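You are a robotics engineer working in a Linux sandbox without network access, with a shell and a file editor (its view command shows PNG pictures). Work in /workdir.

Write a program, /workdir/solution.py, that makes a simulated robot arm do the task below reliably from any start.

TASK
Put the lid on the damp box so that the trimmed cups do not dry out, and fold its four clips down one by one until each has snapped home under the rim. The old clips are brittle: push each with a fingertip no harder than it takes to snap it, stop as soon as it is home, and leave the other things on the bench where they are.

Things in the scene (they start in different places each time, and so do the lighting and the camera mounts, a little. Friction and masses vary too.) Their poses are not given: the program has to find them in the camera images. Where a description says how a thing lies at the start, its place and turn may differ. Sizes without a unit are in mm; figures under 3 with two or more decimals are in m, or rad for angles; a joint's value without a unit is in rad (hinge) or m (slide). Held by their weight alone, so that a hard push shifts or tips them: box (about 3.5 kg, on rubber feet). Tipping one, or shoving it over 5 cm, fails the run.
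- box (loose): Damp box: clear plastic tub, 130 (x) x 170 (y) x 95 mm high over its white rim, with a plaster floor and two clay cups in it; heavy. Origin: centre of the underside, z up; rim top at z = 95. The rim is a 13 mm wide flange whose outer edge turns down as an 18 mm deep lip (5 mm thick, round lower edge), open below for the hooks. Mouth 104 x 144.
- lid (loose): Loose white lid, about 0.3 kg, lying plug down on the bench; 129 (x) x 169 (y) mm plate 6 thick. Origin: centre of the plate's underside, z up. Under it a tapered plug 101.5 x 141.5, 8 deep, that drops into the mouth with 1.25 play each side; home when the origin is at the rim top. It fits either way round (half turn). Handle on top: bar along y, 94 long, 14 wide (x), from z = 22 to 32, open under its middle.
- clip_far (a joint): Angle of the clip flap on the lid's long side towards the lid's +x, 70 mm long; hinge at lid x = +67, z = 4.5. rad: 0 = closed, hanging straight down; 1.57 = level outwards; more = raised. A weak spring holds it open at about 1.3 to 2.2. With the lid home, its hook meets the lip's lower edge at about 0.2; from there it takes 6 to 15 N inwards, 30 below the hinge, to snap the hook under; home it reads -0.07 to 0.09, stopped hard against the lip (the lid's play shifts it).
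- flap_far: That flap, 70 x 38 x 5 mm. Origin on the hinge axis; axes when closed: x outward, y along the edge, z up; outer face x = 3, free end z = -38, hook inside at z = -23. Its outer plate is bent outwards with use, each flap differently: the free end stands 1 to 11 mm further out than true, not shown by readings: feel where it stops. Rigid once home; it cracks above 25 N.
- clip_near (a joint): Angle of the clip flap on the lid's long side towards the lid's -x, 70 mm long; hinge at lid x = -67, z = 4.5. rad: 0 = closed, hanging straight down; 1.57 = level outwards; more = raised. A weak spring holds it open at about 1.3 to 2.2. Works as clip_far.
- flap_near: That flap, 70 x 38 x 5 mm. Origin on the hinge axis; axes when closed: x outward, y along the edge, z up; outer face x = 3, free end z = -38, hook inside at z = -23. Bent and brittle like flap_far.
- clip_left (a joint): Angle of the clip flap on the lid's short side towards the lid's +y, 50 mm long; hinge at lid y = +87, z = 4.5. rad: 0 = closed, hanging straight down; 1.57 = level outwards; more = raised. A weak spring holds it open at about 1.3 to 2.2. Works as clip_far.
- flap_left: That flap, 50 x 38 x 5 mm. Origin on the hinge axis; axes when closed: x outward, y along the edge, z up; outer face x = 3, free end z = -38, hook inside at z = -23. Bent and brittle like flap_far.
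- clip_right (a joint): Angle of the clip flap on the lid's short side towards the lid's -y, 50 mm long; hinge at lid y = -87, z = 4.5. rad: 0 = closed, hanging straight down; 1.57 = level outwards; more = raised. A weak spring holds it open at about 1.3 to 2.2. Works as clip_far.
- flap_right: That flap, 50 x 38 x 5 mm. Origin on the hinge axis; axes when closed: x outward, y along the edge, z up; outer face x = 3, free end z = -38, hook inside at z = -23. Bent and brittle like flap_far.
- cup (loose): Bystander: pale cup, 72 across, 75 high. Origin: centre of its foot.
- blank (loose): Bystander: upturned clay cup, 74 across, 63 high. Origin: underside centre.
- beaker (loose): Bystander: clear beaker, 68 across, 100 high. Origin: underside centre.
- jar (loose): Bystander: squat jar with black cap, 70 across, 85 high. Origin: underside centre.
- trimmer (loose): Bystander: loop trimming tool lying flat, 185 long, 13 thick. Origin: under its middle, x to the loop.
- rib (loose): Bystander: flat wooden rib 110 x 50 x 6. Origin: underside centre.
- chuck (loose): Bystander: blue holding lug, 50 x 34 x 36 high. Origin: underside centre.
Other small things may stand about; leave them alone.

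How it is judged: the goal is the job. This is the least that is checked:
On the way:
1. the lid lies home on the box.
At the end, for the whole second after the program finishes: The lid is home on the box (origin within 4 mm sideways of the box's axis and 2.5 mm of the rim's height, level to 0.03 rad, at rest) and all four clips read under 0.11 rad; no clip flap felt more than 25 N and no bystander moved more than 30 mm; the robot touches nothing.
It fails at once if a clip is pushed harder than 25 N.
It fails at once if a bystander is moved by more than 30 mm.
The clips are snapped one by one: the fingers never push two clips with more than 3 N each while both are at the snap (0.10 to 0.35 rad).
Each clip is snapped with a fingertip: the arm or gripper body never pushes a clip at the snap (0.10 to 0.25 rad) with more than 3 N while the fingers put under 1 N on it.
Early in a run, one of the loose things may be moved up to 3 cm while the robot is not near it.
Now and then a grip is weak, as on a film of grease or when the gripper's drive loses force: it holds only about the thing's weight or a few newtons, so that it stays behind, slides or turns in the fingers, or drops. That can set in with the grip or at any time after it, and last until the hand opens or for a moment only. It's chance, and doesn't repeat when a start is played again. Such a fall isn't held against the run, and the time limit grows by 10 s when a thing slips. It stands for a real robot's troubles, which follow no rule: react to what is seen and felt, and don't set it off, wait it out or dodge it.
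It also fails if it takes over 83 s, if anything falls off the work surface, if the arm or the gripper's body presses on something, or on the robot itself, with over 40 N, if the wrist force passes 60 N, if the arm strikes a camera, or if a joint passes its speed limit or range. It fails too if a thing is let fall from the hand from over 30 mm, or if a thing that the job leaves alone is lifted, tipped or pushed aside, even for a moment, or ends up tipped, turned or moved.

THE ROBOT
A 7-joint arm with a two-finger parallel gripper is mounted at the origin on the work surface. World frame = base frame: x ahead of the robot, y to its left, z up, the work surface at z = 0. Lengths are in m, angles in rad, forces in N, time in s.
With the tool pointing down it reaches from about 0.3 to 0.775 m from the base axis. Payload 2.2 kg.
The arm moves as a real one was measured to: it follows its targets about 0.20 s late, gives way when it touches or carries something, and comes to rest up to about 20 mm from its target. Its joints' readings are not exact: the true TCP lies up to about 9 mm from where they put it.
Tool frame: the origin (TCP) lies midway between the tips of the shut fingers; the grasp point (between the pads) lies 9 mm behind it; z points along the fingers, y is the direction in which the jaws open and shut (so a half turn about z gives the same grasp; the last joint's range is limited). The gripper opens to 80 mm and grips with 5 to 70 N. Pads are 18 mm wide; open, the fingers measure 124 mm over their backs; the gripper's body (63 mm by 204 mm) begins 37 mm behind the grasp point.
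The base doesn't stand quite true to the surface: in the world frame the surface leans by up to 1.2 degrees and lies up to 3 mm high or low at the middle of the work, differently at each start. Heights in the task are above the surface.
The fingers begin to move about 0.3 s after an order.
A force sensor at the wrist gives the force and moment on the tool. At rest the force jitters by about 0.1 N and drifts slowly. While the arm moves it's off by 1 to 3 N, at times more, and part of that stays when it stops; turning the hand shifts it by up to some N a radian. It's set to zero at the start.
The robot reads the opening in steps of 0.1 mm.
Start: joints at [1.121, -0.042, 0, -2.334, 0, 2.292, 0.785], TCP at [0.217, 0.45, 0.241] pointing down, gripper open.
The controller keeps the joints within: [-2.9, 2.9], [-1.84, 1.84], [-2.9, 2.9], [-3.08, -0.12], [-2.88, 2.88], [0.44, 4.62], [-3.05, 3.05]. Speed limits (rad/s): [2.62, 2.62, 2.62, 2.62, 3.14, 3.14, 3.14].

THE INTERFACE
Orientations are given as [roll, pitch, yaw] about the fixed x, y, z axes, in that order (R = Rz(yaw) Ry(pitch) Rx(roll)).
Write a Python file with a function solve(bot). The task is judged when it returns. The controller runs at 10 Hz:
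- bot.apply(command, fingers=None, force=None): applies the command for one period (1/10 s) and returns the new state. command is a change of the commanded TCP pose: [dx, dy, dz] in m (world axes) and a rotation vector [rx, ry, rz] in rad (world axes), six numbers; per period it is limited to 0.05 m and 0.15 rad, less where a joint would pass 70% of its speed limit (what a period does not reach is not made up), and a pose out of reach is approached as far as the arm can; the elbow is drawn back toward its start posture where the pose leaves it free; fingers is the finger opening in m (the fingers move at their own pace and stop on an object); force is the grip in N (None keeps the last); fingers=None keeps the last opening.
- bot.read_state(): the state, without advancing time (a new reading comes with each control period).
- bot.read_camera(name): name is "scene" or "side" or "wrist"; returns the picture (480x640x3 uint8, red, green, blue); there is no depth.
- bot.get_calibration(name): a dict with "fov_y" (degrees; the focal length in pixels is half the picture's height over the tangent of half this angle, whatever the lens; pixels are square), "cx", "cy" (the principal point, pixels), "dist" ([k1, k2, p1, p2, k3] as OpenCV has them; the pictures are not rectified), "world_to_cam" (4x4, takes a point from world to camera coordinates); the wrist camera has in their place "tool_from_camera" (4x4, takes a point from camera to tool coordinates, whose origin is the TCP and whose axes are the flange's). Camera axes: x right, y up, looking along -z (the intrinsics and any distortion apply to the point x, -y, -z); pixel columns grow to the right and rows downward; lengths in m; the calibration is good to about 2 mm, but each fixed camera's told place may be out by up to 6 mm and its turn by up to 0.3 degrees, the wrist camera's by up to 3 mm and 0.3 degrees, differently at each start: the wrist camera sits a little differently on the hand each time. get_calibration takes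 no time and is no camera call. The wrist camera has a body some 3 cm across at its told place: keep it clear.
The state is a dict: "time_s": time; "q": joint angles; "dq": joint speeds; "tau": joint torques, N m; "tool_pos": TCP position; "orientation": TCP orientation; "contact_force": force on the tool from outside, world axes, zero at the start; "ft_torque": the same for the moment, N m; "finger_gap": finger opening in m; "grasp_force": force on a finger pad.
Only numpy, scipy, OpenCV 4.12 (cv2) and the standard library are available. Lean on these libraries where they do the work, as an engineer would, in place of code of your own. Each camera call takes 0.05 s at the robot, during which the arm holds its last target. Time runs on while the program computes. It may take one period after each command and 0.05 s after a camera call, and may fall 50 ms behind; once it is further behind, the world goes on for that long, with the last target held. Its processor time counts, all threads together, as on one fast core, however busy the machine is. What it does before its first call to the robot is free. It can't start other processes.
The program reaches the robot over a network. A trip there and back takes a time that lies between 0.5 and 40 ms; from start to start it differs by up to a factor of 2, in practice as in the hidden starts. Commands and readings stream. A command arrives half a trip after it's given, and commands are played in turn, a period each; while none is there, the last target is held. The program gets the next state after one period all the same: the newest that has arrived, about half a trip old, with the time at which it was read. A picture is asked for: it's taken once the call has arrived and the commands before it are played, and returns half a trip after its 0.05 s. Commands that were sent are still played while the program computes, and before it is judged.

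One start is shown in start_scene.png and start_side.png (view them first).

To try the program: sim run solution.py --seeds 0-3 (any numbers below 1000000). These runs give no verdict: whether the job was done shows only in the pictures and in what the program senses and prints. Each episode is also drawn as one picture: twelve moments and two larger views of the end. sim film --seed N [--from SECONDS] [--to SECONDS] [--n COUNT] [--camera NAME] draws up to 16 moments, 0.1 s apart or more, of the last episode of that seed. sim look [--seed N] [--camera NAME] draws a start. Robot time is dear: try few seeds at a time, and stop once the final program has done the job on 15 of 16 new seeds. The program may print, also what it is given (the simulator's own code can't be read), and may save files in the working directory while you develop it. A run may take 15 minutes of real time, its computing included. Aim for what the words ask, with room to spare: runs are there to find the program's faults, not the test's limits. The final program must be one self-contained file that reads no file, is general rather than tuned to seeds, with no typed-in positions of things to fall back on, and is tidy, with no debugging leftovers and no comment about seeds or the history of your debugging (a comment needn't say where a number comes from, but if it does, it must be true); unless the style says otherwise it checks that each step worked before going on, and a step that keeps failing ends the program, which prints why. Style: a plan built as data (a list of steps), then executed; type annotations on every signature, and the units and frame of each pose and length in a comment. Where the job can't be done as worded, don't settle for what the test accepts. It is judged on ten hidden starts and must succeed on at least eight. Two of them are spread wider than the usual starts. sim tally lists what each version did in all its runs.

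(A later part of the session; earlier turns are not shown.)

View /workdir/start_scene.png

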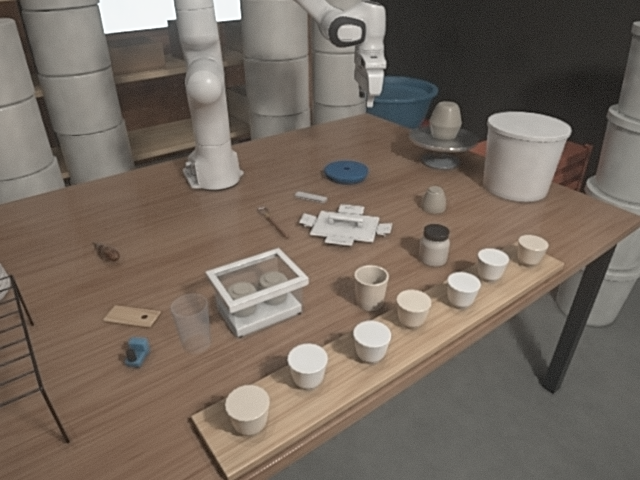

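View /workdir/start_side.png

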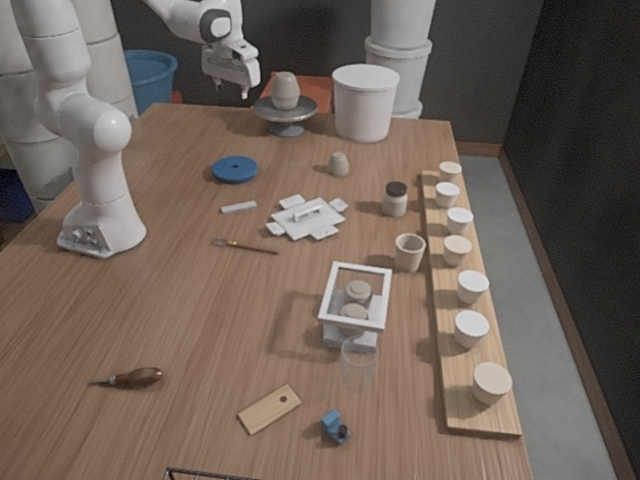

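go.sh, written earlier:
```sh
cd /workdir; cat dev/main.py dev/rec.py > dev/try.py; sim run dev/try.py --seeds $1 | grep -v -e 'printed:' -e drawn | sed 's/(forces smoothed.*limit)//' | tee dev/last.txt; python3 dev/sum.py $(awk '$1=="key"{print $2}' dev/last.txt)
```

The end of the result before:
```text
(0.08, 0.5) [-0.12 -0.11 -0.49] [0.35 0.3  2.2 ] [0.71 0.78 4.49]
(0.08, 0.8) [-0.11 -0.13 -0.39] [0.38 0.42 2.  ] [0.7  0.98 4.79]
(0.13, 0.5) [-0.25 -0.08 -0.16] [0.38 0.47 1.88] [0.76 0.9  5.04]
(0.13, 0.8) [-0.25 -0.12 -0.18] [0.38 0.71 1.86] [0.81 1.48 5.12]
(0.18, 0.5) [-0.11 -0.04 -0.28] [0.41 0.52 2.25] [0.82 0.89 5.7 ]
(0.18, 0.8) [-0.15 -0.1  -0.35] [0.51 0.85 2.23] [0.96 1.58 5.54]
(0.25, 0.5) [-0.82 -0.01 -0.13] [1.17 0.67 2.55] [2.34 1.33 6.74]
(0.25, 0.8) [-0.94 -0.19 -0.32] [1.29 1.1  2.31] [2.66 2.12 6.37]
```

```bash
cd /workdir && wc -l dev/main.py && cat dev/main.py | sed -n 1,520p
```

```bash
cd /workdir && sed -n '521,1200p' dev/main.py
```

```bash
cd /workdir && cat dev/go.sh dev/rec.py dev/sum.py dev/show.py; sim tally
```

```text
964 dev/main.py
from __future__ import annotations

from dataclasses import dataclass, field
from functools import partial
from typing import Any, Callable

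import cv2
import numpy as np
from scipy.ndimage import gaussian_filter1d
from scipy.optimize import least_squares
from scipy.spatial.transform import Rotation

Array = np.ndarray
cv2.setNumThreads(1)

# ---------------------------------------------------------------- geometry

RIM_HEIGHT = 0.095                 # m, rim top above the bench
PLUG_DEPTH = 0.008                 # m, lid origin above the bench when the lid lies on it
PLATE_TOP = 0.006                  # m, lid frame z


def pose(position: Any = (0.0, 0.0, 0.0), rpy: Any = (0.0, 0.0, 0.0)) -> Array:
    """4x4 pose from a position (m) and roll, pitch, yaw (rad), in the caller's frame."""
    result = np.eye(4)
    result[:3, :3] = Rotation.from_euler("xyz", rpy).as_matrix()
    result[:3, 3] = position
    return result


def shifted(start: Array, twist: Array) -> Array:
    """`start` moved by twist[:3] (m) and turned about its origin by twist[3:] (rad), parent axes."""
    result = start.copy()
    result[:3, :3] = Rotation.from_rotvec(twist[3:]).as_matrix() @ start[:3, :3]
    result[:3, 3] += twist[:3]
    return result


def difference(end: Array, start: Array) -> Array:
    """The twist (m, rad, parent axes) for which shifted(start, twist) is `end`."""
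    turn = Rotation.from_matrix(end[:3, :3] @ start[:3, :3].T).as_rotvec()
    return np.r_[end[:3, 3] - start[:3, 3], turn]


def transform(frame: Array, points: Array) -> Array:
    """Points (m, N x 3 or 3) from `frame` to its parent frame."""
    return points @ frame[:3, :3].T + frame[:3, 3]


def yaw_of(frame: Array) -> float:
    """Heading (rad) of the frame's x axis about its parent's z axis."""
    return float(np.arctan2(frame[1, 0], frame[0, 0]))


# ---------------------------------------------------------------- vision


CELL = 0.005                       # m, cell of the top views in which things are sought
TEMPLATE_RADIUS = 24               # cells
SEARCH_YAWS = np.radians(np.arange(-90.0, 90.0, 7.5))


@dataclass
class View:
    """One picture with its camera model."""

    image: Array        # rows x columns x RGB
    intrinsics: Array   # 3x3, pixels
    distortion: Array   # OpenCV coefficients
    camera: Array       # camera pose in the world frame, m; OpenCV axes (y down, looking along z)

    def project(self, points: Array) -> Array:
        """Pixels (column, row) of points (m, world frame); far off the picture if out of view."""
        local = transform(np.linalg.inv(self.camera), points)
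        local[np.hypot(local[:, 0], local[:, 1]) > 1.3 * local[:, 2]] = (1.3, 0.0, 1.0)
        pixels, _ = cv2.projectPoints(local, np.zeros(3), np.zeros(3), self.intrinsics, self.distortion)
        return pixels[:, 0]

    def colours(self, pixels: Array) -> Array:
        """RGB at a grid of pixels (rows x columns x 2)."""
        return cv2.remap(self.image, pixels.astype(np.float32), None, cv2.INTER_LINEAR,
                         borderMode=cv2.BORDER_REPLICATE)


@dataclass(frozen=True)
class Outline:
    """Bright-to-dark edges of a thing, as points along them. Lengths in m, in the thing's frame."""

    tone: Callable[[Array], Array]   # from RGB to the brightness in which the edges show best
    points: Array       # N x 3
    normals: Array      # N x 3, level, from bright to dark
    drops: Array        # N, height of the bright side face under each point
    sides: Array        # N, index of the side that each point belongs to


@dataclass(frozen=True)
class Shape:
    """What a white, rectangular thing looks like."""

    top: float               # m, z of its top face in its own frame
    templates: list[Array]   # top view per search yaw: +1 white, -1 not white, 0 unknown
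    outline: Outline


def red(colour: Array) -> Array:
    """Sets the dark finger pads off from the wood."""
    return colour[..., 0]


def blue(colour: Array) -> Array:
    """Sets white off from the wood, sharply even in thin features."""
    return colour[..., 2]


def paleness(colour: Array) -> Array:
    """Sets white off from the wood even where the white is in shadow."""
    return 0.6 * blue(colour) + 200 * np.minimum(blue(colour) / (red(colour) + 1), 1)


def make_outline(tone: Callable[[Array], Array], rows: list[list[float]]) -> Outline:
    """An Outline from rows of point (m, own frame), normal, drop (m) and side index."""
    table = np.array(rows)
    return Outline(tone, table[:, :3], table[:, 3:6], table[:, 6], table[:, 7].astype(int))


def rectangle_edges(half: tuple[float, float], z: float, sign: float, drop: float,
                    skip: tuple[float, float]) -> list[list[float]]:
    """Outline rows for the +x, -x, +y, -y sides of a rectangle of half sizes `half` at `z`.

    Lengths in m, own frame. `sign` is +1 if it is bright inside, -1 if outside; `skip` is the
    half length left out in the middle of the x and of the y sides.
    """
    rows = []
    for side, (axis, direction) in enumerate(((0, 1), (0, -1), (1, 1), (1, -1))):
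        stations = np.arange(skip[axis] + 0.001, half[1 - axis] - 0.003, 0.002)
        for along in np.r_[-stations, stations]:
            point, normal = np.array([along, along, z]), np.zeros(3)
            point[axis], normal[axis] = direction * half[axis], direction * sign
            rows.append([*point, *normal, drop, side])
    return rows


def pad_edges() -> list[list[float]]:
    """Outline rows for the front, back and inner edges of the open fingers' pads (m, tool frame)."""
    rows = []
    for finger, sign in enumerate((1, -1)):
        for u in np.linspace(0, 1, 10):
            y = sign * (0.0420 + 0.004 * u)
            rows += [[0.0071, y, 0.0, -1, 0, 0, 0, 3 * finger],
                     [-0.0072, y, -0.018, 1, 0, 0, 0, 3 * finger + 1],
                     [-0.0035 - 0.003 * u, sign * 0.0400, 0.0, 0, sign, 0, 0, 3 * finger + 2]]
    return rows


def turned_templates(template: Callable[[Array, Array], Array]) -> list[Array]:
    """`template`, a function of |x| and |y| (m, own frame), drawn at each search yaw."""
    u, v = CELL * (np.indices((2 * TEMPLATE_RADIUS + 1,) * 2) - TEMPLATE_RADIUS)
    return [template(np.abs(c * u + s * v), np.abs(c * v - s * u)).astype(np.float32)
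            for c, s in zip(np.cos(SEARCH_YAWS), np.sin(SEARCH_YAWS))]


def rim_template(x: Array, y: Array) -> Array:
    """The rim from above; x, y in m, rim frame."""
    out = np.maximum(x - 0.065, y - 0.085)
    return 1.0 * (np.abs(out + 0.0065) < 0.0065) - 1.0 * (np.abs(np.abs(out + 0.0065) - 0.015) < 0.006)


def lid_template(x: Array, y: Array) -> Array:
    """The lid with open flaps from above; x, y in m, lid frame."""
    white = ((x < 0.0645) & (y < 0.0845)) | ((x < 0.092) & (y < 0.033)) | ((x < 0.023) & (y < 0.112))
    corner = (x > 0.030) & (y > 0.040) & ((x > 0.067) | (y > 0.087)) & (x < 0.095) & (y < 0.115)
    return 1.0 * white - 1.0 * corner


# The rim frame is the box frame raised to the rim top: a lid that is home lies on it.
RIM_EDGES = rectangle_edges((0.065, 0.085), 0.0, 1.0, 0.018, (0.0, 0.0))
RIM = Shape(0.0, turned_templates(rim_template), make_outline(paleness, RIM_EDGES))
RIM_AND_MOUTH = make_outline(blue, RIM_EDGES + rectangle_edges((0.052, 0.072), 0.0, -1.0, 0.0, (0.0, 0.0)))
LID = Shape(PLATE_TOP, turned_templates(lid_template),
            make_outline(paleness, rectangle_edges((0.0642, 0.0842), 0.0055, 1.0, 0.005, (0.039, 0.029))))
PADS = make_outline(red, pad_edges())


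def correlation(plan: Array, template: Array) -> Array:
    """Normalised correlation over the template's known cells; featureless places score low."""
    known = np.abs(template) / np.abs(template).sum()
    centred = template - np.sum(known * template)
    mean, square, product = (cv2.matchTemplate(image, weights, cv2.TM_CCORR) for image, weights in
                             ((plan, known), (plan * plan, known), (plan, known * centred)))
    return product / np.sqrt(np.sum(known * centred ** 2) * (square - mean ** 2 + 20.0 ** 2))


def search(views: list[View], shape: Shape, height: float, low: Array, high: Array,
           slack: int) -> tuple[Array, float]:
    """Template search for a level thing; returns its pose (world frame, m) and a score in -1..1.

    Its origin is sought at `height` between the corners `low` and `high` (x, y; m, world frame).
    The views may disagree by `slack` cells.
    """
    corner = low - CELL * TEMPLATE_RADIUS
    rows, columns = np.ceil((high - low) / CELL).astype(int) + 2 * TEMPLATE_RADIUS + 1
    world_from_cell = np.array([[0, CELL, corner[0]], [CELL, 0, corner[1]],
                                [0, 0, height + shape.top], [0, 0, 1]])
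    plans = []
    for view in views:
        cell_from_ray = np.linalg.inv(np.linalg.inv(view.camera)[:3] @ world_from_cell)
        maps = cv2.initUndistortRectifyMap(view.intrinsics, view.distortion, cell_from_ray, np.eye(3),
                                           (columns, rows), cv2.CV_32FC1)
        colour = cv2.remap(view.image, *maps, cv2.INTER_LINEAR)
        plans.append(np.clip(2 * blue(colour) - red(colour), 0, None))
    kernel = np.ones((2 * slack + 1,) * 2, np.uint8)
    best = (np.eye(4), -1.0)
    for yaw, template in zip(SEARCH_YAWS, shape.templates):
        matches = [correlation(plan, template) for plan in plans]
        scores = np.mean([0.9 * cv2.dilate(match, kernel) + 0.1 * match for match in matches], axis=0)
        _, score, _, (column, row) = cv2.minMaxLoc(scores)
        if score > best[1]:
            best = pose((*(low + CELL * np.array([row, column])), height), (0, 0, yaw)), score
    return best


def find_edges(view: View, outline: Outline, guess: Array, reach: int) -> tuple[Array, Array, Array, Array]:
    """Bright-to-dark edges within `reach` pixels of the outline at pose `guess` (world frame, m).

    Returns model points (m, own frame), edge rays (camera x/z, y/z), unit normals in the picture, side indices.
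    """
    eye = transform(np.linalg.inv(guess), view.camera[:3, 3])
    points = outline.points.copy()
    points[:, 2] -= outline.drops * (np.sum((eye - points) * outline.normals, axis=1) > 0)
    pixels = view.project(transform(guess, points))
    along = view.project(transform(guess, points + 0.001 * np.cross(outline.normals, (0, 0, 1)))) - pixels
    normals = along[:, ::-1] * (1, -1) / (np.linalg.norm(along, axis=1, keepdims=True) + 1e-9)
    outward = view.project(transform(guess, points + 0.001 * outline.normals)) - pixels
    normals *= np.sign(np.sum(normals * outward, axis=1, keepdims=True))
    offsets = np.arange(-reach - 1.0, reach + 1.1, 0.5)
    samples = pixels[:, None] + offsets[:, None] * normals[:, None]
    fall = -gaussian_filter1d(outline.tone(view.colours(samples)), max(1.4, reach / 4), order=1, mode="nearest")
    rows, peak = np.arange(len(points)), np.argmax(fall[:, 1:-1], axis=1) + 1
    before, at, after = (fall[rows, peak + k] for k in (-1, 0, 1))
    inside = np.all((samples[rows, peak] > 2) & (samples[rows, peak] < np.array(view.image.shape[1::-1]) - 3), axis=1)
    good = inside & (at > 2.0) & (at >= np.maximum(before, after))
    offset = offsets[peak] + 0.25 * (before - after) / np.minimum(before - 2 * at + after, -1e-6)
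    found = cv2.undistortPoints((pixels + offset[:, None] * normals)[:, None], view.intrinsics, view.distortion)
    return points[good], found[good, 0], normals[good], outline.sides[good]


def fit(view: View, outline: Outline, guess: Array, spread: Array, reaches: tuple[int, ...]) -> tuple[Array, Array]:
    """Refine a pose (world frame, m) on the edges in a view.

    `spread` is the guess's uncertainty (m, rad; world axes), `reaches` the search range of each
    round (pixels). Also returns, per side, the share of its edge points that match the fit.
    """
    camera_from_world = np.linalg.inv(view.camera)

    def residuals(scaled: Array) -> Array:
        local = transform(camera_from_world @ shifted(guess, scaled * spread), points)
        misses = view.intrinsics[0, 0] * np.sum((local[:, :2] / local[:, 2:] - rays) * normals, axis=1)
        return np.r_[misses, scaled]

    def loss(squares: Array) -> Array:
        """Cauchy loss on the edges, plain squares on the prior."""
        rho = np.array([np.log1p(squares), 1 / (1 + squares), -1 / (1 + squares) ** 2])
        rho[:, -6:] = squares[-6:], np.ones(6), np.zeros(6)
        return rho

    estimate = np.zeros(6)
    for reach in reaches:
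        points, rays, normals, sides = find_edges(view, outline, shifted(guess, estimate * spread), reach)
        estimate = least_squares(residuals, estimate, loss=loss, f_scale=0.25 * reach, ftol=1e-3, max_nfev=12).x
    matched = sides[np.abs(residuals(estimate)[:-6]) < 1.0]
    counts = np.bincount(outline.sides)
    return shifted(guess, estimate * spread), np.bincount(matched, minlength=len(counts)) / counts


def make_view(image: Array, calibration: dict[str, Any], tool: Array) -> View:
    """A View from a picture; `tool` (world frame, m) places the wrist camera."""
    focal = image.shape[0] / 2 / np.tan(np.radians(calibration["fov_y"]) / 2)
    intrinsics = np.array([[focal, 0, calibration["cx"]], [0, focal, calibration["cy"]], [0, 0, 1.0]])
    if "tool_from_camera" in calibration:
        camera = tool @ np.asarray(calibration["tool_from_camera"])
    else:
        camera = np.linalg.inv(calibration["world_to_cam"])
    return View(image.astype(np.float32), intrinsics, np.asarray(calibration["dist"], float), camera @ np.diag([1.0, -1, -1, 1]))


# ---------------------------------------------------------------- arm

PERIOD = 0.1                       # s
# Modified DH rows (a in m, d in m, alpha in rad) of the arm.
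LINKS = ((0.0, 0.333, 0.0), (0.0, 0.0, -np.pi / 2), (0.0, 0.316, np.pi / 2), (0.0825, 0.0, np.pi / 2),
         (-0.0825, 0.384, -np.pi / 2), (0.0, 0.0, np.pi / 2), (0.088, 0.0, np.pi / 2))
STICTION = np.array([0.010, 0.010, 0.006, 0.011, 0.016, 0.016, 0.016])   # rad of lead that frees a joint
JOINT_GAIN = np.array([0.5, 1.4, 0.5, 1.4, 1.5, 1.5, 1.0])               # rad of lead per rad of error
JOINT_STEP = 0.62 * PERIOD * np.array([2.62] * 4 + [3.14] * 3)           # rad per period, at most
TRAVEL_SPEED = 0.32                # m/s, mean
ACCELERATION = 1.5                 # m/s^2
SWING_ACCELERATION = 1.8           # rad/s^2, shoulder and elbow: they lag unequally, which bends the path
GRIP_FORCE = 60.0                  # N
TURN_SPEED = 0.95                  # rad/s, mean


class Arm:
    """Moves the measured TCP (world frame, m) along a reference, against the joints' stiction."""

    def __init__(self, bot: Any) -> None:
        self.bot = bot
        self.state: dict[str, Any] = bot.read_state()
        self.history = [self.tool] * 4   # latest reference poses, newest last
        self.commanded = self.tool       # the controller's target: world frame, m
        self.trim = np.zeros(6)          # integrated error: m, rad, world axes
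        self.lead = np.zeros(6)          # commanded pose less reference pose: m, rad, world axes
        self.grip: dict[str, float] = {}
        self.mount = np.eye(4)           # correction to the wrist camera's told place: tool frame, m

    @property
    def tool(self) -> Array:
        """Measured TCP pose, world frame, m."""
        return pose(self.state["tool_pos"], self.state["orientation"])

    @property
    def reference(self) -> Array:
        """Pose at which the TCP is wanted now, world frame, m."""
        return self.history[-1]

    @property
    def force(self) -> Array:
        """Force on the tool, N, world axes."""
        return np.asarray(self.state["contact_force"])

    @property
    def gap(self) -> float:
        """Finger opening, m."""
        return float(self.state["finger_gap"])

    def jacobian(self) -> Array:
        """6 x 7, from joint motion (rad) to TCP motion (m, rad; world axes)."""
        frame, columns = np.eye(4), []
        for (a, d, alpha), angle in zip(LINKS, self.state["q"]):
            frame = frame @ pose((a, 0, 0), (alpha, 0, 0)) @ pose((0, 0, d), (0, 0, angle))
            columns.append(np.r_[np.cross(frame[:3, 2], self.state["tool_pos"] - frame[:3, 3]), frame[:3, 2]])
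        return np.array(columns).T

    def joint_motion(self, twist: Array) -> Array:
        """Joint motion (rad) that gives a small TCP motion (m, rad; world axes)."""
        return np.linalg.pinv(self.jacobian()) @ twist

    def set_fingers(self, opening: float) -> None:
        """Order an opening (m) with the next command."""
        self.grip = {"fingers": opening, "force": GRIP_FORCE}

    def send(self, target: Array, lead: Array) -> None:
        """Command `target` (world frame, m) plus `lead` (m, rad; world axes) for one period."""
        command = difference(shifted(target, lead), self.commanded)
        # The controller drops whatever passes its limits, so stay within them and make it up later.
        command /= max(1.0, np.linalg.norm(command[:3]) / 0.048, np.linalg.norm(command[3:]) / 0.145,
                       np.max(np.abs(self.joint_motion(command)) / JOINT_STEP))
        self.commanded = shifted(self.commanded, command)
        self.state = self.bot.apply(command.tolist(), **self.grip)
        self.history, self.lead, self.grip = [*self.history[1:], target], lead, {}

    def track(self, target: Array, precise: bool) -> None:
        """One period towards `target` (world frame, m); `precise` corrects the measured error."""
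        if not precise:
            self.trim *= 0.8
            self.send(target, 0.5 * (self.lead + self.trim))
            return
        late = 0.7 * difference(self.history[-3], self.tool) + 0.3 * difference(self.history[-4], self.tool)
        ahead = difference(target, self.history[-2])
        self.trim += 0.08 * np.clip(late, -0.02, 0.02) / (1 + (size(ahead) / 0.012) ** 2)
        wanted = self.joint_motion(late + ahead)
        self.send(target, self.trim + self.jacobian() @ np.clip(JOINT_GAIN * wanted, -STICTION, STICTION))

    def move(self, target: Array, speed: float = TRAVEL_SPEED, precise: bool = False,
             stop: Callable[[], bool] = lambda: False) -> None:
        """Straight, eased move to `target` (world frame, m) at a mean `speed` (m/s), or until `stop`."""
        start = self.reference
        twist = difference(target, start)
        distance, angle = np.linalg.norm(twist[:3]), np.linalg.norm(twist[3:])
        swing = np.max(np.abs(self.joint_motion(twist)[[1, 3]]))
        duration = max(distance / speed, angle / TURN_SPEED, np.sqrt(6 * swing / SWING_ACCELERATION),
                       np.sqrt(6 * distance / ACCELERATION), 2 * PERIOD)
        for u in np.linspace(0, 1, int(np.ceil(duration / PERIOD)) + 1)[1:]:
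            self.track(shifted(start, twist * u * u * (3 - 2 * u)), precise)
            if stop():
                return

    def wait(self, duration: float) -> None:
        """Hold the commanded pose for `duration` (s)."""
        for _ in range(round(duration / PERIOD)):
            self.send(self.reference, self.lead)

    def wait_for(self, condition: Callable[[], bool], timeout: float) -> bool:
        """Hold the commanded pose until `condition` holds; False if not within `timeout` (s)."""
        for _ in range(round(timeout / PERIOD)):
            if condition():
                break
            self.wait(PERIOD)
        return condition()

    def settle(self, tolerance: float, timeout: float) -> None:
        """Servo until the TCP rests within `tolerance` (m) of the reference, or for `timeout` (s)."""
        for _ in range(round(timeout / PERIOD)):
            before = self.tool
            self.track(self.reference, True)
            if (size(difference(self.reference, self.tool)) < tolerance
                    and size(difference(self.tool, before)) < 0.4 * tolerance):
                break
        dbg('settle', _, difference(self.reference, self.tool)*1e3)

    def come_to_rest(self) -> None:
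        """Hold the commanded pose until the TCP is still."""
        for count in range(10):
            before = self.tool
            self.wait(PERIOD)
            if count and size(difference(self.tool, before)) < 0.0005:
                return

    def unload(self) -> None:
        """Take the load off a contact: command the pose at which the TCP is."""
        self.trim = np.zeros(6)
        self.send(self.tool, np.zeros(6))
        self.history = [self.reference] * 4

    def view(self, name: str) -> View:
        """A picture from camera `name`; the wrist camera needs the arm at rest."""
        image = self.bot.read_camera(name)
        self.state = self.bot.read_state()
        return make_view(image, self.bot.get_calibration(name), self.tool @ self.mount)


def size(twist: Array) -> float:
    """How far (m) a twist (m, rad) moves a point 70 mm from its origin, roughly."""
    return float(np.linalg.norm(np.r_[twist[:3], 0.07 * twist[3:]]))


def raised(frame: Array, height: float) -> Array:
    """`frame` (world frame) moved up by `height` (m)."""
    return shifted(frame, np.array([0, 0, height, 0, 0, 0]))


# ---------------------------------------------------------------- finding things

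BENCH = np.array([0.28, -0.48]), np.array([0.80, 0.48])      # m, world x, y: corners of the area searched
FIXED_CAMERAS = ("scene", "side")
HAND_DOWN = (np.pi, 0.0, np.pi / 2)                          # rad, lid frame: tool x along the handle
GRASP = pose((0.0, 0.002, 0.018), HAND_DOWN)                 # m, TCP in the lid frame
LOOKOUT = pose((0.0, 0.008, 0.113), HAND_DOWN)               # m, TCP in the lid or rim frame for a picture
# TCP in the rim frame (m) from which the wrist camera looks straight down on the box's middle.
OVERVIEW = pose((-0.013, -0.035, 0.18), (0.313, 0.0, 0.0)) @ pose(rpy=HAND_DOWN)
WIDE_OPEN, AJAR = 0.08, 0.045                                # m, finger openings
# Uncertainty of the first guess in each kind of fit: m, rad, world axes.
WRIST_SPREAD = np.array([0.01, 0.01, 0.01, 0.02, 0.02, 0.1])
FIXED_SPREAD = np.array([0.01, 0.01, 1e-4, 1e-4, 1e-4, 0.1])
IN_HAND_SPREAD = np.array([0.004, 0.004, 0.003, 0.02, 0.02, 0.02])


class StepFailed(Exception):
    """A step's check did not pass."""


@dataclass
class Job:
    """What is known so far. Poses are in the world frame (m) unless said otherwise."""

    arm: Arm
    rim: Array = field(default_factory=pose)
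    lid: Array = field(default_factory=pose)
    lid_in_tool: Array = field(default_factory=pose)                 # tool frame, m
    aim: Array = field(default_factory=lambda: np.zeros(6))          # m, rad, world axes: shift of the seat
    rim_in_camera: dict[str, Array] = field(default_factory=dict)    # per fixed camera: rim in the pose it sees
    stops: dict[str, float] = field(default_factory=dict)            # rad, slope of each flap where it stopped
    shut: set[str] = field(default_factory=set)                      # clips known to be home


def require(condition: bool, reason: str) -> None:
    """Fail the current step with `reason` unless `condition` holds."""
    if not condition:
        raise StepFailed(reason)


def turned_near(frame: Array, yaw: float) -> Array:
    """`frame` (world frame, m) or its half turn, whichever heads closer to `yaw` (rad)."""
    return frame if np.cos(yaw_of(frame) - yaw) >= 0 else frame @ pose(rpy=(0, 0, np.pi))


def easy_way_round(frame: Array) -> Array:
    """A lid or rim pose (world frame, m), half turned if that keeps the last joint nearer mid-range."""
    return turned_near(frame, np.arctan2(frame[1, 3], frame[0, 3]) - 0.3)


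def search_near(view: View, shape: Shape, guess: Array, distance: float) -> tuple[Array, float]:
    """Pose and score of the best match within `distance` (m) of `guess` (world frame, m)."""
    found, score = search([view], shape, guess[2, 3], guess[:2, 3] - distance, guess[:2, 3] + distance, 0)
    return turned_near(found, yaw_of(guess)), score


def look_from(arm: Arm, tool: Array) -> View:
    """A wrist picture with the fingers open and the TCP at `tool` (world frame, m)."""
    arm.set_fingers(WIDE_OPEN)
    arm.move(tool)
    arm.come_to_rest()
    return arm.view("wrist")


def measure(arm: Arm, shape: Shape, guess: Array, name: str) -> Array:
    """Pose (world frame, m) of the thing near `guess`, by the wrist camera."""
    for _ in range(2):
        view = look_from(arm, guess @ LOOKOUT)
        rough, score = search_near(view, shape, guess, 0.065)
        require(score > 0.5, f"the wrist camera does not see the {name}")
        found, support = fit(view, shape.outline, rough, WRIST_SPREAD, (20, 8, 3, 2))
        dbg('look', name, score, support, desc(found))
        if support.min() > 0.4 and np.linalg.norm(found[:2, 3] - guess[:2, 3]) < 0.035:
            return found
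        guess = rough
    raise StepFailed(f"the {name}'s edges do not fit its shape")


def sight_rim(job: Job, camera: str) -> tuple[Array, float]:
    """The rim (world frame, m) as a fixed camera has it, and the share of its edges that were seen."""
```

```text
    view = job.arm.view(camera)
    rough, score = search_near(view, RIM, pose((*job.rim[:2, 3], RIM_HEIGHT), (0, 0, yaw_of(job.rim))), 0.07)
    found, support = fit(view, RIM_AND_MOUTH, rough, FIXED_SPREAD, (3, 2, 2))
    dbg('sight', camera, score, support, desc(found))
    return found, float(support.mean()) if score > 0.4 else 0.0


def calibrate_wrist(job: Job) -> None:
    """Find from the open fingers' pads how far the wrist camera sits from its told place."""
    arm = job.arm
    pads, support = fit(arm.view("wrist"), PADS, arm.tool, np.full(6, 0.003), (20, 8, 4))
    offset = transform(np.linalg.inv(arm.tool), pads[:3, 3])
    dbg('pads', offset*1e3, support)
    if support.mean() > 0.5 and np.linalg.norm(offset) < 0.005:
        arm.mount = pose(-offset)
    else:
        print("The pads do not show clearly: using the wrist camera's told place.")


def survey(job: Job) -> None:
    """Find the box and the lid roughly with the fixed cameras."""
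    views = [job.arm.view(name) for name in FIXED_CAMERAS]
    rim, rim_score = search(views, RIM, RIM_HEIGHT, *BENCH, 2)
    lid, lid_score = search(views, LID, PLUG_DEPTH, *BENCH, 2)
    dbg('survey', desc(rim), rim_score, desc(lid), lid_score)
    require(rim_score > 0.42, "no open box in view")
    require(lid_score > 0.62, "no lid in view")
    job.rim, job.lid = easy_way_round(rim), lid


def measure_box(job: Job) -> None:
    """Measure the rim from above, and note how the fixed cameras see it there."""
    job.rim = measure(job.arm, RIM, job.rim, "box")
    for camera in FIXED_CAMERAS:
        seen, share = sight_rim(job, camera)
        if share > 0.5:
            job.rim_in_camera[camera] = np.linalg.inv(seen) @ job.rim


def follow_box(job: Job) -> None:
    """Update the rim's pose if the fixed cameras show that the box has been moved."""
    sightings = [(*sight_rim(job, camera), rim) for camera, rim in job.rim_in_camera.items()]
    rims = [(share, seen @ rim) for seen, share, rim in sightings if share > 0.5]
    dbg('follow', *[difference(rim, job.rim)*1e3 for _, rim in rims])
    if rims and all(size(difference(rim, job.rim)) > 0.002 for _, rim in rims):
        print("The box has been moved.")
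        job.rim, job.aim = max(rims, key=lambda entry: entry[0])[1], np.zeros(6)


def measure_lid(job: Job) -> None:
    """Cross over to the lid, well above the box, and measure it from above."""
    arm = job.arm
    guess = easy_way_round(job.lid)
    over = guess @ LOOKOUT
    if over[2, 3] < job.rim[2, 3] + 0.07:
        over[2, 3] = job.rim[2, 3] + 0.07
        arm.move(over)
    job.lid = measure(arm, LID, guess, "lid")


def find_lid_again(job: Job) -> None:
    """Rise with open fingers and seek the lid below the hand, on the bench or on the box."""
    arm = job.arm
    here = arm.tool @ np.linalg.inv(GRASP)
    guess = pose((*here[:2, 3], job.rim[2, 3]), (0, 0, yaw_of(here)))
    arm.set_fingers(AJAR)
    arm.wait(0.5)
    arm.move(raised(arm.reference, max(0.0, job.rim[2, 3] + 0.1 - arm.reference[2, 3])))
    view = look_from(arm, raised(guess @ OVERVIEW, 0.06))
    job.lid, score = max((search_near(view, LID, raised(guess, height), 0.16)
                          for height in (PLUG_DEPTH - RIM_HEIGHT, PLUG_DEPTH / 2)), key=lambda entry: entry[1])
    dbg('again', desc(job.lid), score)


# ---------------------------------------------------------------- putting the lid on

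HANDLE_WIDTH = 0.014               # m
LIFT = 0.125                       # m, at least, from where the lid is picked up
CARRY_HEIGHT = 0.048               # m, lid origin above the rim top, at least
SAG = 0.007                        # m, by which the lid's weight pulls the TCP down
SEAT_OFFSET = pose((0.0007, 0.0012, -0.001))   # m, rim frame: mean place of the seat, as felt with the lid in hand
RUB_STROKE = np.array([0.011, 0.005, 0.0])     # m, rim axes, as commanded; the lid moves far less
RUB_FORCE = 4.5                    # N, upward force of the box on the lid while it is worked in


def holding(arm: Arm) -> bool:
    """Whether there is still something between the gripping fingers."""
    return arm.gap > HANDLE_WIDTH / 2


def grasp_lid(job: Job) -> None:
    """Shut the fingers on the middle of the handle."""
    arm = job.arm
    arm.set_fingers(AJAR)
    arm.move(job.lid @ GRASP, 0.1, True, stop=lambda: arm.force[2] > 10)
    if arm.force[2] > 10:
        arm.unload()
        raise StepFailed("the fingers met something on the way to the handle")
    arm.settle(0.002, 0.7)
    arm.set_fingers(0.0)
    gripped = arm.wait_for(lambda: arm.state["grasp_force"] > 0.5 * GRIP_FORCE, 1.5)
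    arm.wait(PERIOD)
    dbg('grasp', arm.gap, arm.state['grasp_force'], arm.force)
    require(abs(arm.gap - HANDLE_WIDTH) < 0.004, "the handle is not between the fingers")
    require(gripped, "the grip is weak")
    job.lid_in_tool = np.linalg.inv(arm.tool) @ job.lid


def check_grip(job: Job) -> bool:
    """Measure the lid in the hand with the wrist camera; False if it has slipped from the grasp."""
    arm = job.arm
    arm.come_to_rest()
    require(holding(arm), "the lid slipped out of the fingers")
    view = arm.view("wrist")
    expected = arm.tool @ job.lid_in_tool
    for reaches in ((12, 4, 2), (40, 12, 4, 2)):
        found, support = fit(view, LID.outline, expected, IN_HAND_SPREAD, reaches)
        lid_in_tool = np.linalg.inv(arm.tool) @ found
        slip = difference(found, expected)
        dbg('in hand', desc(lid_in_tool), slip*1e3, support, arm.force, arm.gap, arm.state['grasp_force'])
        if support[0] > 0.3 and support[2] > 0.6 and abs(lid_in_tool[1, 3]) < 0.0015:   # centred in the jaws
            job.lid_in_tool = lid_in_tool
            return slip[2] > -0.004 and np.linalg.norm(slip[3:5]) < 0.06
    return False


def lower_lid(job: Job, place: Array) -> Array:
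    """Lower the lid at `place` (world frame, m) until it is borne; returns the force (N) just before.

    The descent does not pause: joints that keep moving hold their line better.
    """
    arm = job.arm
    goal = place @ np.linalg.inv(job.lid_in_tool)
    height = arm.tool[2, 3] - goal[2, 3]
    arm.trim[2] = SAG
    forces = [arm.force] * 4
    while height > -0.016 and holding(arm):
        height -= np.clip(0.12 * (height - 0.012), 0.0012, 0.008)
        arm.track(raised(goal, height), True)
        forces.append(arm.force)
        dbg('seat', height*1e3, difference(arm.tool, goal)*1e3, arm.force, arm.state['ft_torque'])
        if forces[-1][2] - np.median(forces, axis=0)[2] > 3.0:
            break
    return np.median(forces, axis=0)


def release(arm: Arm) -> None:
    """Open the fingers on the handle without dragging the lid."""
    arm.unload()
    arm.set_fingers(AJAR)
    require(arm.wait_for(lambda: arm.gap > 0.03, 1.5), "the fingers do not open")


def lift_lid(job: Job) -> None:
    """Lift the lid clear of the box and the bystanders; put it back if it is slipping."""
    arm = job.arm
    rise = max(LIFT, job.rim[2, 3] + CARRY_HEIGHT - job.lid[2, 3])
    arm.move(raised(arm.reference, rise), 0.13, stop=lambda: not holding(arm))
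    if not check_grip(job):
        lower_lid(job, job.lid)
        release(arm)
        raise StepFailed("the lid slid in the fingers")


def carry_lid(job: Job) -> None:
    """Bring the lid over the box."""
    arm = job.arm
    follow_box(job)
    require(holding(arm), "the lid slipped out of the fingers")
    arm.move(raised(job.rim, CARRY_HEIGHT) @ np.linalg.inv(job.lid_in_tool), 0.25, stop=lambda: not holding(arm))
    check_grip(job)


def seat_lid(job: Job) -> None:
    """Lower the lid into the mouth and let go. If the plug hangs, rub it lightly to and fro first."""
    arm = job.arm
    seat = shifted(job.rim @ SEAT_OFFSET, job.aim)
    hanging = lower_lid(job, seat)
    lead = arm.lead.copy()
    for time in np.arange(0.0, 5.6, PERIOD):
        require(holding(arm), "the lid slipped out of the fingers")
        dbg('rub', difference(np.linalg.inv(job.rim) @ arm.tool @ job.lid_in_tool, np.eye(4))*1e3, arm.force - hanging, arm.state['ft_torque'])
        if (arm.tool @ job.lid_in_tool)[2, 3] - seat[2, 3] < 0.0012:
            break
        lead[2] -= 0.0004 * np.clip(RUB_FORCE - (arm.force - hanging)[2], -4, 4)
        stroke = RUB_STROKE * np.sin(2 * np.pi * time / np.array([1.4, 5.6, 1.0]))
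        arm.send(arm.reference, lead + np.r_[seat[:3, :3] @ stroke, 0, 0, 0])
    release(arm)


def overview(job: Job) -> tuple[View, Array]:
    """Measure the lid on the box; returns the picture and the share of each edge that fits."""
    view = look_from(job.arm, job.rim @ OVERVIEW)
    job.lid, support = fit(view, LID.outline, job.rim, WRIST_SPREAD, (16, 8, 3, 2))
    return view, support


def require_home(job: Job, support: Array) -> None:
    """Fail unless the measured lid lies level, at the rim's height; if askew, correct the aim."""
    error = difference(job.lid, job.rim)
    dbg('lid on rim', error*1e3, support)
    slope = np.cross(error[3:], (0, 0, 1))
    if np.linalg.norm(slope) > 0.025:
        job.aim[:3] += 0.002 * slope / np.linalg.norm(slope)   # the plug hangs on the high side
        raise StepFailed("the lid lies askew on the box")
    require(support.min() > 0.4 and -0.006 < error[2] < 0.003 and np.linalg.norm(error[:2]) < 0.009,
            "the lid is not down in the box's mouth")


def check_lid(job: Job) -> None:
    """Check from above that the lid is home."""
    require_home(job, overview(job)[1])


# ---------------------------------------------------------------- snapping the clips

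# Hinge frame: origin on the hinge axis, x outward, z up. The "edge" is the shut fingertips' inner edge.
HINGE_HEIGHT = 0.0045              # m, lid frame z
FLAP_END = (0.003, -0.038)         # m, hinge frame x, z of a true flap's outer corner when closed
TIP_HALF_WIDTH = 0.009             # m, from the TCP to the edge
PUSH_RADIUS = 0.030                # m, from the hinge to the edge: past the hook, short of the free end
PUSH_TILT = 0.12                   # rad, by which the fingertips lead the hand where the reach allows
WRIST_LENGTH = 0.22                # m, from the wrist to the TCP
REACH = (0.30, 0.78)               # m, of the wrist from the base axis
# The edge's way down with the flap, one point per period: x, z in the hinge frame, m.
FOLD = ((0.006, 0.046), (0.008, 0.039), (0.012, 0.031), (0.017, 0.022), (0.020, 0.013),
        (0.022, 0.004), (0.024, -0.004), (0.025, -0.010), (0.025, -0.014), (0.025, -0.016), (0.025, -0.017))
CROSSING_HEIGHT = 0.072            # m, hinge frame z of the edge between clips, well above the handle
FEED = 0.0012                      # m per period along the flap's arc
TOUCH_FORCE = 1.6                  # N, the hook is on the lip
PUSH_LIMIT = 19.0                  # N, well under the force that cracks a flap
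HIDDEN_ANGLE = 0.40                # rad, below which a flap hardly shows past its hinge in the overview


@dataclass(frozen=True)
class Clip:
    """One clip, in the lid frame."""

    name: str
    heading: float      # rad about z, from +x to the flap's outward direction
    distance: float     # m, from the lid's origin to the hinge
    hand_yaw: float     # rad about z, of the tool's x axis: the gripper's body lies along the lid's edge

    @property
    def hinge(self) -> Array:
        """The hinge frame in the lid frame, m."""
        return pose(rpy=(0, 0, self.heading)) @ pose((self.distance, 0, HINGE_HEIGHT))


CLIPS = (Clip("left", np.pi / 2, 0.087, np.pi / 2), Clip("right", -np.pi / 2, 0.087, np.pi / 2),
         Clip("near", np.pi, 0.067, 0.0), Clip("far", 0.0, 0.067, 0.0))


class Fingertip:
    """The shut fingertips at one clip, in that clip's hinge frame."""

    def __init__(self, job: Job, clip: Clip) -> None:
        self.arm = job.arm
        self.hinge = job.rim @ clip.hinge    # world frame, m
        self.hand = pose(rpy=(np.pi, 0, clip.hand_yaw - clip.heading))
        self.zero = job.arm.force    # N, world axes: the sensor's reading with no load

    @property
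    def edge(self) -> Array:
        """Where the edge is, hinge frame, m."""
        return transform(np.linalg.inv(self.hinge), self.arm.tool[:3, 3]) - (TIP_HALF_WIDTH, 0, 0)

    @property
    def force(self) -> Array:
        """Force on the fingertips, N, hinge axes."""
        return self.hinge[:3, :3].T @ (self.arm.force - self.zero)

    def at(self, out: float, up: float) -> Array:
        """TCP pose (world frame, m) that puts the edge at x = `out`, z = `up` (hinge frame, m)."""
        tip = self.hinge @ pose((out + TIP_HALF_WIDTH, 0, up))
        tilts = np.linspace(PUSH_TILT, -0.2, 65)
        wrist = np.linalg.norm(tip[:2, 3] + WRIST_LENGTH * np.outer(tilts, tip[:2, 0]), axis=1)
        tilt = tilts[np.argmin(np.abs(wrist - np.clip(wrist, *REACH)) - 0.08 * tilts)]
        return tip @ pose(rpy=(0, tilt, 0)) @ self.hand


def fold_flap(tip: Fingertip) -> None:
    """Fold the flap down against its weak spring, to short of where the hook can meet the lip."""
    arm = tip.arm
    arm.move(tip.at(*FOLD[0]), 0.06, True)
    arm.settle(0.005, 0.8)
    tip.zero = arm.force
    for out, up in FOLD[1:]:
        arm.track(tip.at(out, up), True)
        dbg('fold', tip.edge*1e3, tip.force)
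        require(np.linalg.norm(tip.force) < 8.0, "the flap does not fold freely")
    arm.settle(0.003, 0.5)
    tip.zero = arm.force


def approach_lip(tip: Fingertip) -> None:
    """Go on slowly along the flap's arc until the hook is felt on the lip."""
    for angle in np.arange(np.arctan2(FOLD[-1][0], -FOLD[-1][1]), -0.15, -FEED / PUSH_RADIUS):
        tip.arm.track(tip.at(PUSH_RADIUS * np.sin(angle), -PUSH_RADIUS * np.cos(angle)), True)
        dbg('near', tip.edge*1e3, tip.force)
        if tip.force @ (np.cos(angle), 0, np.sin(angle)) > TOUCH_FORCE:
            return
    raise StepFailed("the fingertip met no flap")


def push_home(tip: Fingertip) -> bool:
    """Raise the force slowly until the clip gives way and the flap stops; False if it never gives."""
    arm = tip.arm
    arcs: list[float] = []       # m, the edge's place along the arc, falling as the flap closes
    pushes: list[float] = []     # N, along the arc
    loads: list[float] = []      # N, whole force
    snapped = False
    for _ in range(90):
        out, _, up = tip.edge
        radius = np.hypot(out, up)
        radial, inward = np.array([out, 0, up]) / radius, np.array([up, 0, -out]) / radius
        arcs.append(PUSH_RADIUS * np.arctan2(out, -up))
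        pushes.append(-tip.force @ inward)
        loads.append(float(np.linalg.norm(tip.force)))
        dbg('push', tip.edge*1e3, tip.force, 'F %.1f T %.1f s %.2f' % (np.linalg.norm(tip.force), pushes[-1], arcs[-1]*1e3), snapped)
        rise = 0.0               # N per period
        if len(arcs) > 2:
            # The snap: the fingertip, held back a moment ago, lurches forward.
            snapped |= arcs[-3] - arcs[-1] > 0.002 and arcs[0] - arcs[-1] > 0.003 and max(pushes[-5:-2]) > 2.2
            if snapped and arcs[-2] - arcs[-1] < 0.0003 and pushes[-1] > 2.2:
                return True
            rise = max(0.0, (loads[-1] - loads[-3]) / 2)
        if loads[-1] > PUSH_LIMIT or out < -0.008:
            return snapped and loads[-1] > PUSH_LIMIT
        feed = FEED * (1.0 if snapped else 0.8 / max(rise, 0.8))
        # Give way along the flap, which would otherwise lift the lid, but keep off its free end.
        slide = 0.00012 * (tip.force @ radial) - 0.25 * max(0.0, radius - PUSH_RADIUS - 0.003)
        step = feed * inward + np.clip(slide, -feed / 2, feed / 2) * radial
        arm.send(shifted(arm.reference, np.r_[tip.hinge[:3, :3] @ step, 0, 0, 0]), arm.lead)
    return False


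def snap_clip(job: Job, clip: Clip) -> None:
    """Fold one clip down with the shut fingertips, snap it, and back away upwards."""
    if clip.name in job.shut:
        return
    arm, tip = job.arm, Fingertip(job, clip)
    dbg('clip', clip.name)
    arm.set_fingers(0.0)
    arm.move(tip.at(FOLD[0][0], CROSSING_HEIGHT))
    require(arm.wait_for(lambda: arm.gap < 0.003, 1.5), "the fingers do not shut")
    try:
        fold_flap(tip)
        approach_lip(tip)
        snapped = push_home(tip)
        job.stops[clip.name] = float(np.arctan2(tip.edge[0] - FLAP_END[0], -tip.edge[2]))
        require(snapped, "no snap was felt")
        job.shut.add(clip.name)
    finally:
        arm.unload()
        out, _, up = tip.edge
        arm.move(tip.at(out + 0.012, up + 0.006))
        arm.move(tip.at(0.024, CROSSING_HEIGHT))


def stands_out(view: View, lid: Array, clip: Clip, angle: float) -> bool:
    """Whether the lid's white shows where the flap's end would be at `angle` (rad); `lid`: world frame, m."""
    def colour_along(frame: Array, x: float, z: float) -> Array:
        """Median RGB along a short line through x, z (m) of `frame` (world frame, m)."""
        line = np.array([(x, y, z) for y in np.linspace(-0.016, 0.016, 9)])
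        return np.median(view.colours(view.project(transform(frame, line))[None])[0], axis=0) + 1.0

    plate = colour_along(lid @ clip.hinge, -0.02, 0.0)
    end = colour_along(lid @ clip.hinge @ pose(rpy=(0, -angle, 0)), *FLAP_END)
    dbg('flaps', clip.name, angle, plate, end)
    return bool(blue(end) / red(end) > 0.92 * blue(plate) / red(plate) and blue(end) > 0.6 * blue(plate))


def look_at_flaps(job: Job) -> Array:
    """See which pushed flaps stayed where the fingertip stopped; a loose one springs back.

    Returns the share of each of the lid's edges that fits.
    """
    view, support = overview(job)
    job.shut = {clip.name for clip in CLIPS if clip.name in job.stops
                and not stands_out(view, job.lid, clip, max(job.stops[clip.name] + 0.17, HIDDEN_ANGLE))}
    return support


def check_box_shut(job: Job) -> None:
    """Check from above that the lid is still home and every flap has stayed down."""
    require_home(job, look_at_flaps(job))
    loose = [clip.name for clip in CLIPS if clip.name not in job.shut]
    require(not loose, f"sprung back: {', '.join(loose)}")


# ---------------------------------------------------------------- plan


@dataclass(frozen=True)
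class Step:
    """One step of the plan. Its action raises StepFailed if its check does not pass."""

    name: str
    action: Callable[[Job], None]
    resume: str | None = None                       # step to go back to after a failure; None: this one
    recover: Callable[[Job], Any] | None = None     # done before going back
    tries: int = 3


LAST_RETRY = 68.0                  # s, after which no retry could finish in time

PLAN = [
    Step("calibrate the wrist camera", calibrate_wrist),
    Step("survey the bench", survey),
    Step("measure the box", measure_box, "survey the bench"),
    Step("measure the lid", measure_lid, recover=find_lid_again),
    Step("grasp the lid", grasp_lid, "measure the lid", find_lid_again),
    Step("lift the lid", lift_lid, "measure the lid", find_lid_again),
    Step("carry the lid", carry_lid, "measure the lid", find_lid_again),
    Step("seat the lid", seat_lid, "measure the lid", find_lid_again),
    Step("check the lid", check_lid, "measure the lid"),
    *(Step(f"snap the {clip.name} clip", partial(snap_clip, clip=clip), recover=look_at_flaps, tries=2)
      for clip in CLIPS),
    Step("check the shut box", check_box_shut, f"snap the {CLIPS[0].name} clip", tries=2),
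]


def solve(bot: Any) -> None:
    """Run the plan; a step that keeps failing ends the program."""
    job = Job(Arm(bot))
    names = [step.name for step in PLAN]
    failures = dict.fromkeys(names, 0)
    index = 0
    while index < len(PLAN):
        step = PLAN[index]
        try:
            step.action(job)
            index += 1
        except StepFailed as reason:
            failures[step.name] += 1
            print(f"{job.arm.state['time_s']:.1f} s: could not {step.name}: {reason}.")
            if failures[step.name] >= step.tries or job.arm.state["time_s"] > LAST_RETRY:
                print("Giving up.")
                return
            if step.recover:
                step.recover(job)
            index = names.index(step.resume or step.name)
    print(f"Done after {job.arm.state['time_s']:.1f} s: the lid is home and all four clips snapped.")
```

```text
cd /workdir; cat dev/main.py dev/rec.py > dev/try.py; sim run dev/try.py --seeds $1 | grep -v -e 'printed:' -e drawn | sed 's/(forces smoothed.*limit)//' | tee dev/last.txt; python3 dev/sum.py $(awk '$1=="key"{print $2}' dev/last.txt)


import pickle, traceback
np.set_printoptions(precision=2,suppress=True,linewidth=200)
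_R=None
def desc(T): return np.r_[T[:3,3]*1e3,np.degrees(Rotation.from_matrix(T[:3,:3]).as_euler('xyz'))].round(1)
def dbg(*a): _R.msgs.append((_R.t,a))
class Rec:
    def __init__(s,b): s.b=b; s.log=[]; s.shots=[]; s.msgs=[]; s.t=0
    def apply(s,c,**k):
        st=s.b.apply(c,**k); s.t=st['time_s']; s.log.append((c,k,st)); return st
    def read_state(s): return s.b.read_state()
    def get_calibration(s,n): return s.b.get_calibration(n)
    def read_camera(s,n):
        i=s.b.read_camera(n); s.shots.append((n,i,s.b.read_state())); return i
_solve=solve
def solve(bot):
    global _R
    _R=Rec(bot)
    try: _solve(_R)
    except Exception: print(traceback.format_exc())
    finally:
        cal={n:bot.get_calibration(n) for n in('scene','side','wrist')}
        k='%06d'%(abs(cal['scene']['world_to_cam'][0,3])*1e6); print('key',k,'t',_R.t)
        pickle.dump({'cal':cal,'log':_R.log,'shots':_R.shots,'msgs':_R.msgs},open(f'/workdir/dev/data/r_{k}.pkl','wb'))
import sys,pickle,numpy as np,cv2
np.set_printoptions(precision=1,suppress=True,linewidth=200)
ims=[]
for k in sys.argv[1:]:
    D=pickle.load(open(f'/workdir/dev/data/r_{k}.pkl','rb')); M=D['msgs']; print('==',k,'rim',[a[-1] for t,a in M if a[0]=='look' and a[1]=='box'][-1:])
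    R=np.array([a[1] for t,a in M if a[0]=='rub'])
    if len(R): print('  rub n',len(R),'first',R[0,:3],'last',R[-1,:3])
    cur=[]
    for t,a in M+[(0,('clip',''))]:
        if a[0]=='clip':
            P=[b for b in cur if b[0]=='push']; F=[b for b in cur if b[0]=='fold']
            if P:
                s=[float(b[3].split()[-1]) for b in P]; f=[np.linalg.norm(b[2]) for b in P]; j=[b[4] for b in P]
                print('  %-5s'%name,'foldx %.0f'%max(b[1][0] for b in F),'touch',P[0][1],'stop',P[-1][1],'travel %.1f'%(s[0]-s[-1]),'peak %.1f end %.1f'%(max(f[:-2]),f[-1]),'minFz %.1f'%min(b[2][2] for b in P),'n',len(P),'jump %.1f'%max(s[i]-s[i+2] for i in range(len(s)-2)))
            cur=[]; name=a[1]
        cur.append(a)
        if a[0]=='flaps': print('  [%s %.2f %.2f]'%(a[1],a[2],a[4][2]/a[4][0]/(a[3][2]/a[3][0])),end='')
        if a[0] in('lid on rim','again') or a[0]=='follow' and max([np.abs(x[:2]).max() for x in a[1:]]+[0])>1 or a[0]=='follow' and len(a)<3 or a[0]=='in hand' and np.abs(a[2][:3]).max()>2.2: print('  %.1f'%t,*a)
    ims.append([i[:,:,::-1] for n,i,s in D['shots'] if n=='wrist'][-1][40:440,100:540])
ims+=[ims[0]*0]*(-len(ims)%4); cv2.imwrite('/workdir/pics/m.png',np.vstack([np.hstack(ims[i:i+4]) for i in range(0,len(ims),4)]))
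import sys,pickle,numpy as np,cv2
np.set_printoptions(precision=2,suppress=True,linewidth=200)
D=pickle.load(open(f'/workdir/dev/data/r_{sys.argv[1]}.pkl','rb'))
skip=sys.argv[2].split(',') if len(sys.argv)>2 else []
for t,a in D['msgs']:
    if a[0] not in skip: print('%.1f'%t,*[round(x,4) if isinstance(x,float) else x for x in a])
im=[cv2.putText(i[:,:,::-1].copy(),'%.1f'%s['time_s'],(5,25),0,.8,(0,255,255),2) for n,i,s in D['shots'] if n=='wrist']
im=[cv2.resize(i,(480,360),interpolation=cv2.INTER_AREA) for i in im]
if im:
    im+=[im[0]*0]*(-len(im)%4); cv2.imwrite('/workdir/pics/m.png',np.vstack([np.hstack(im[i:i+4]) for i in range(0,len(im),4)]))
version 1, dev/probe1.py: 2 runs, on seeds 0-1; peak wrist force 1 N, highest fall 0 mm, largest shift of a thing to be left alone 0 mm
version 2, dev/probe2.py: 12 runs, on seeds 2-13; peak wrist force 0 N, highest fall 0 mm, largest shift of a thing to be left alone 0 mm
version 3, dev/probe3.py: 1 runs, on seeds 7; peak wrist force 19 N, highest fall 0 mm, largest shift of a thing to be left alone 0 mm
version 4, dev/try.py: 1 runs, on seeds 0; peak wrist force 21 N, highest fall 0 mm, largest shift of a thing to be left alone 0 mm
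version 5, dev/try.py: 1 runs, on seeds 0; peak wrist force 20 N, highest fall 0 mm, largest shift of a thing to be left alone 0 mm
version 6, dev/try.py: 1 runs, on seeds 0; peak wrist force 9 N, highest fall 0 mm, largest shift of a thing to be left alone 0 mm
version 7, dev/try.py: 3 runs, on seeds 1,4,10; peak wrist force 31 N, highest fall 0 mm, largest shift of a thing to be left alone 0 mm
version 8, dev/try.py: 4 runs, on seeds 2,7,9-10; peak wrist force 20 N, highest fall 0 mm, largest shift of a thing to be left alone 0 mm
version 9, dev/try.py: 4 runs, on seeds 2,9-10,12; peak wrist force 10 N, highest fall 0 mm, largest shift of a thing to be left alone 0 mm
The program as it stands hasn't run.
```

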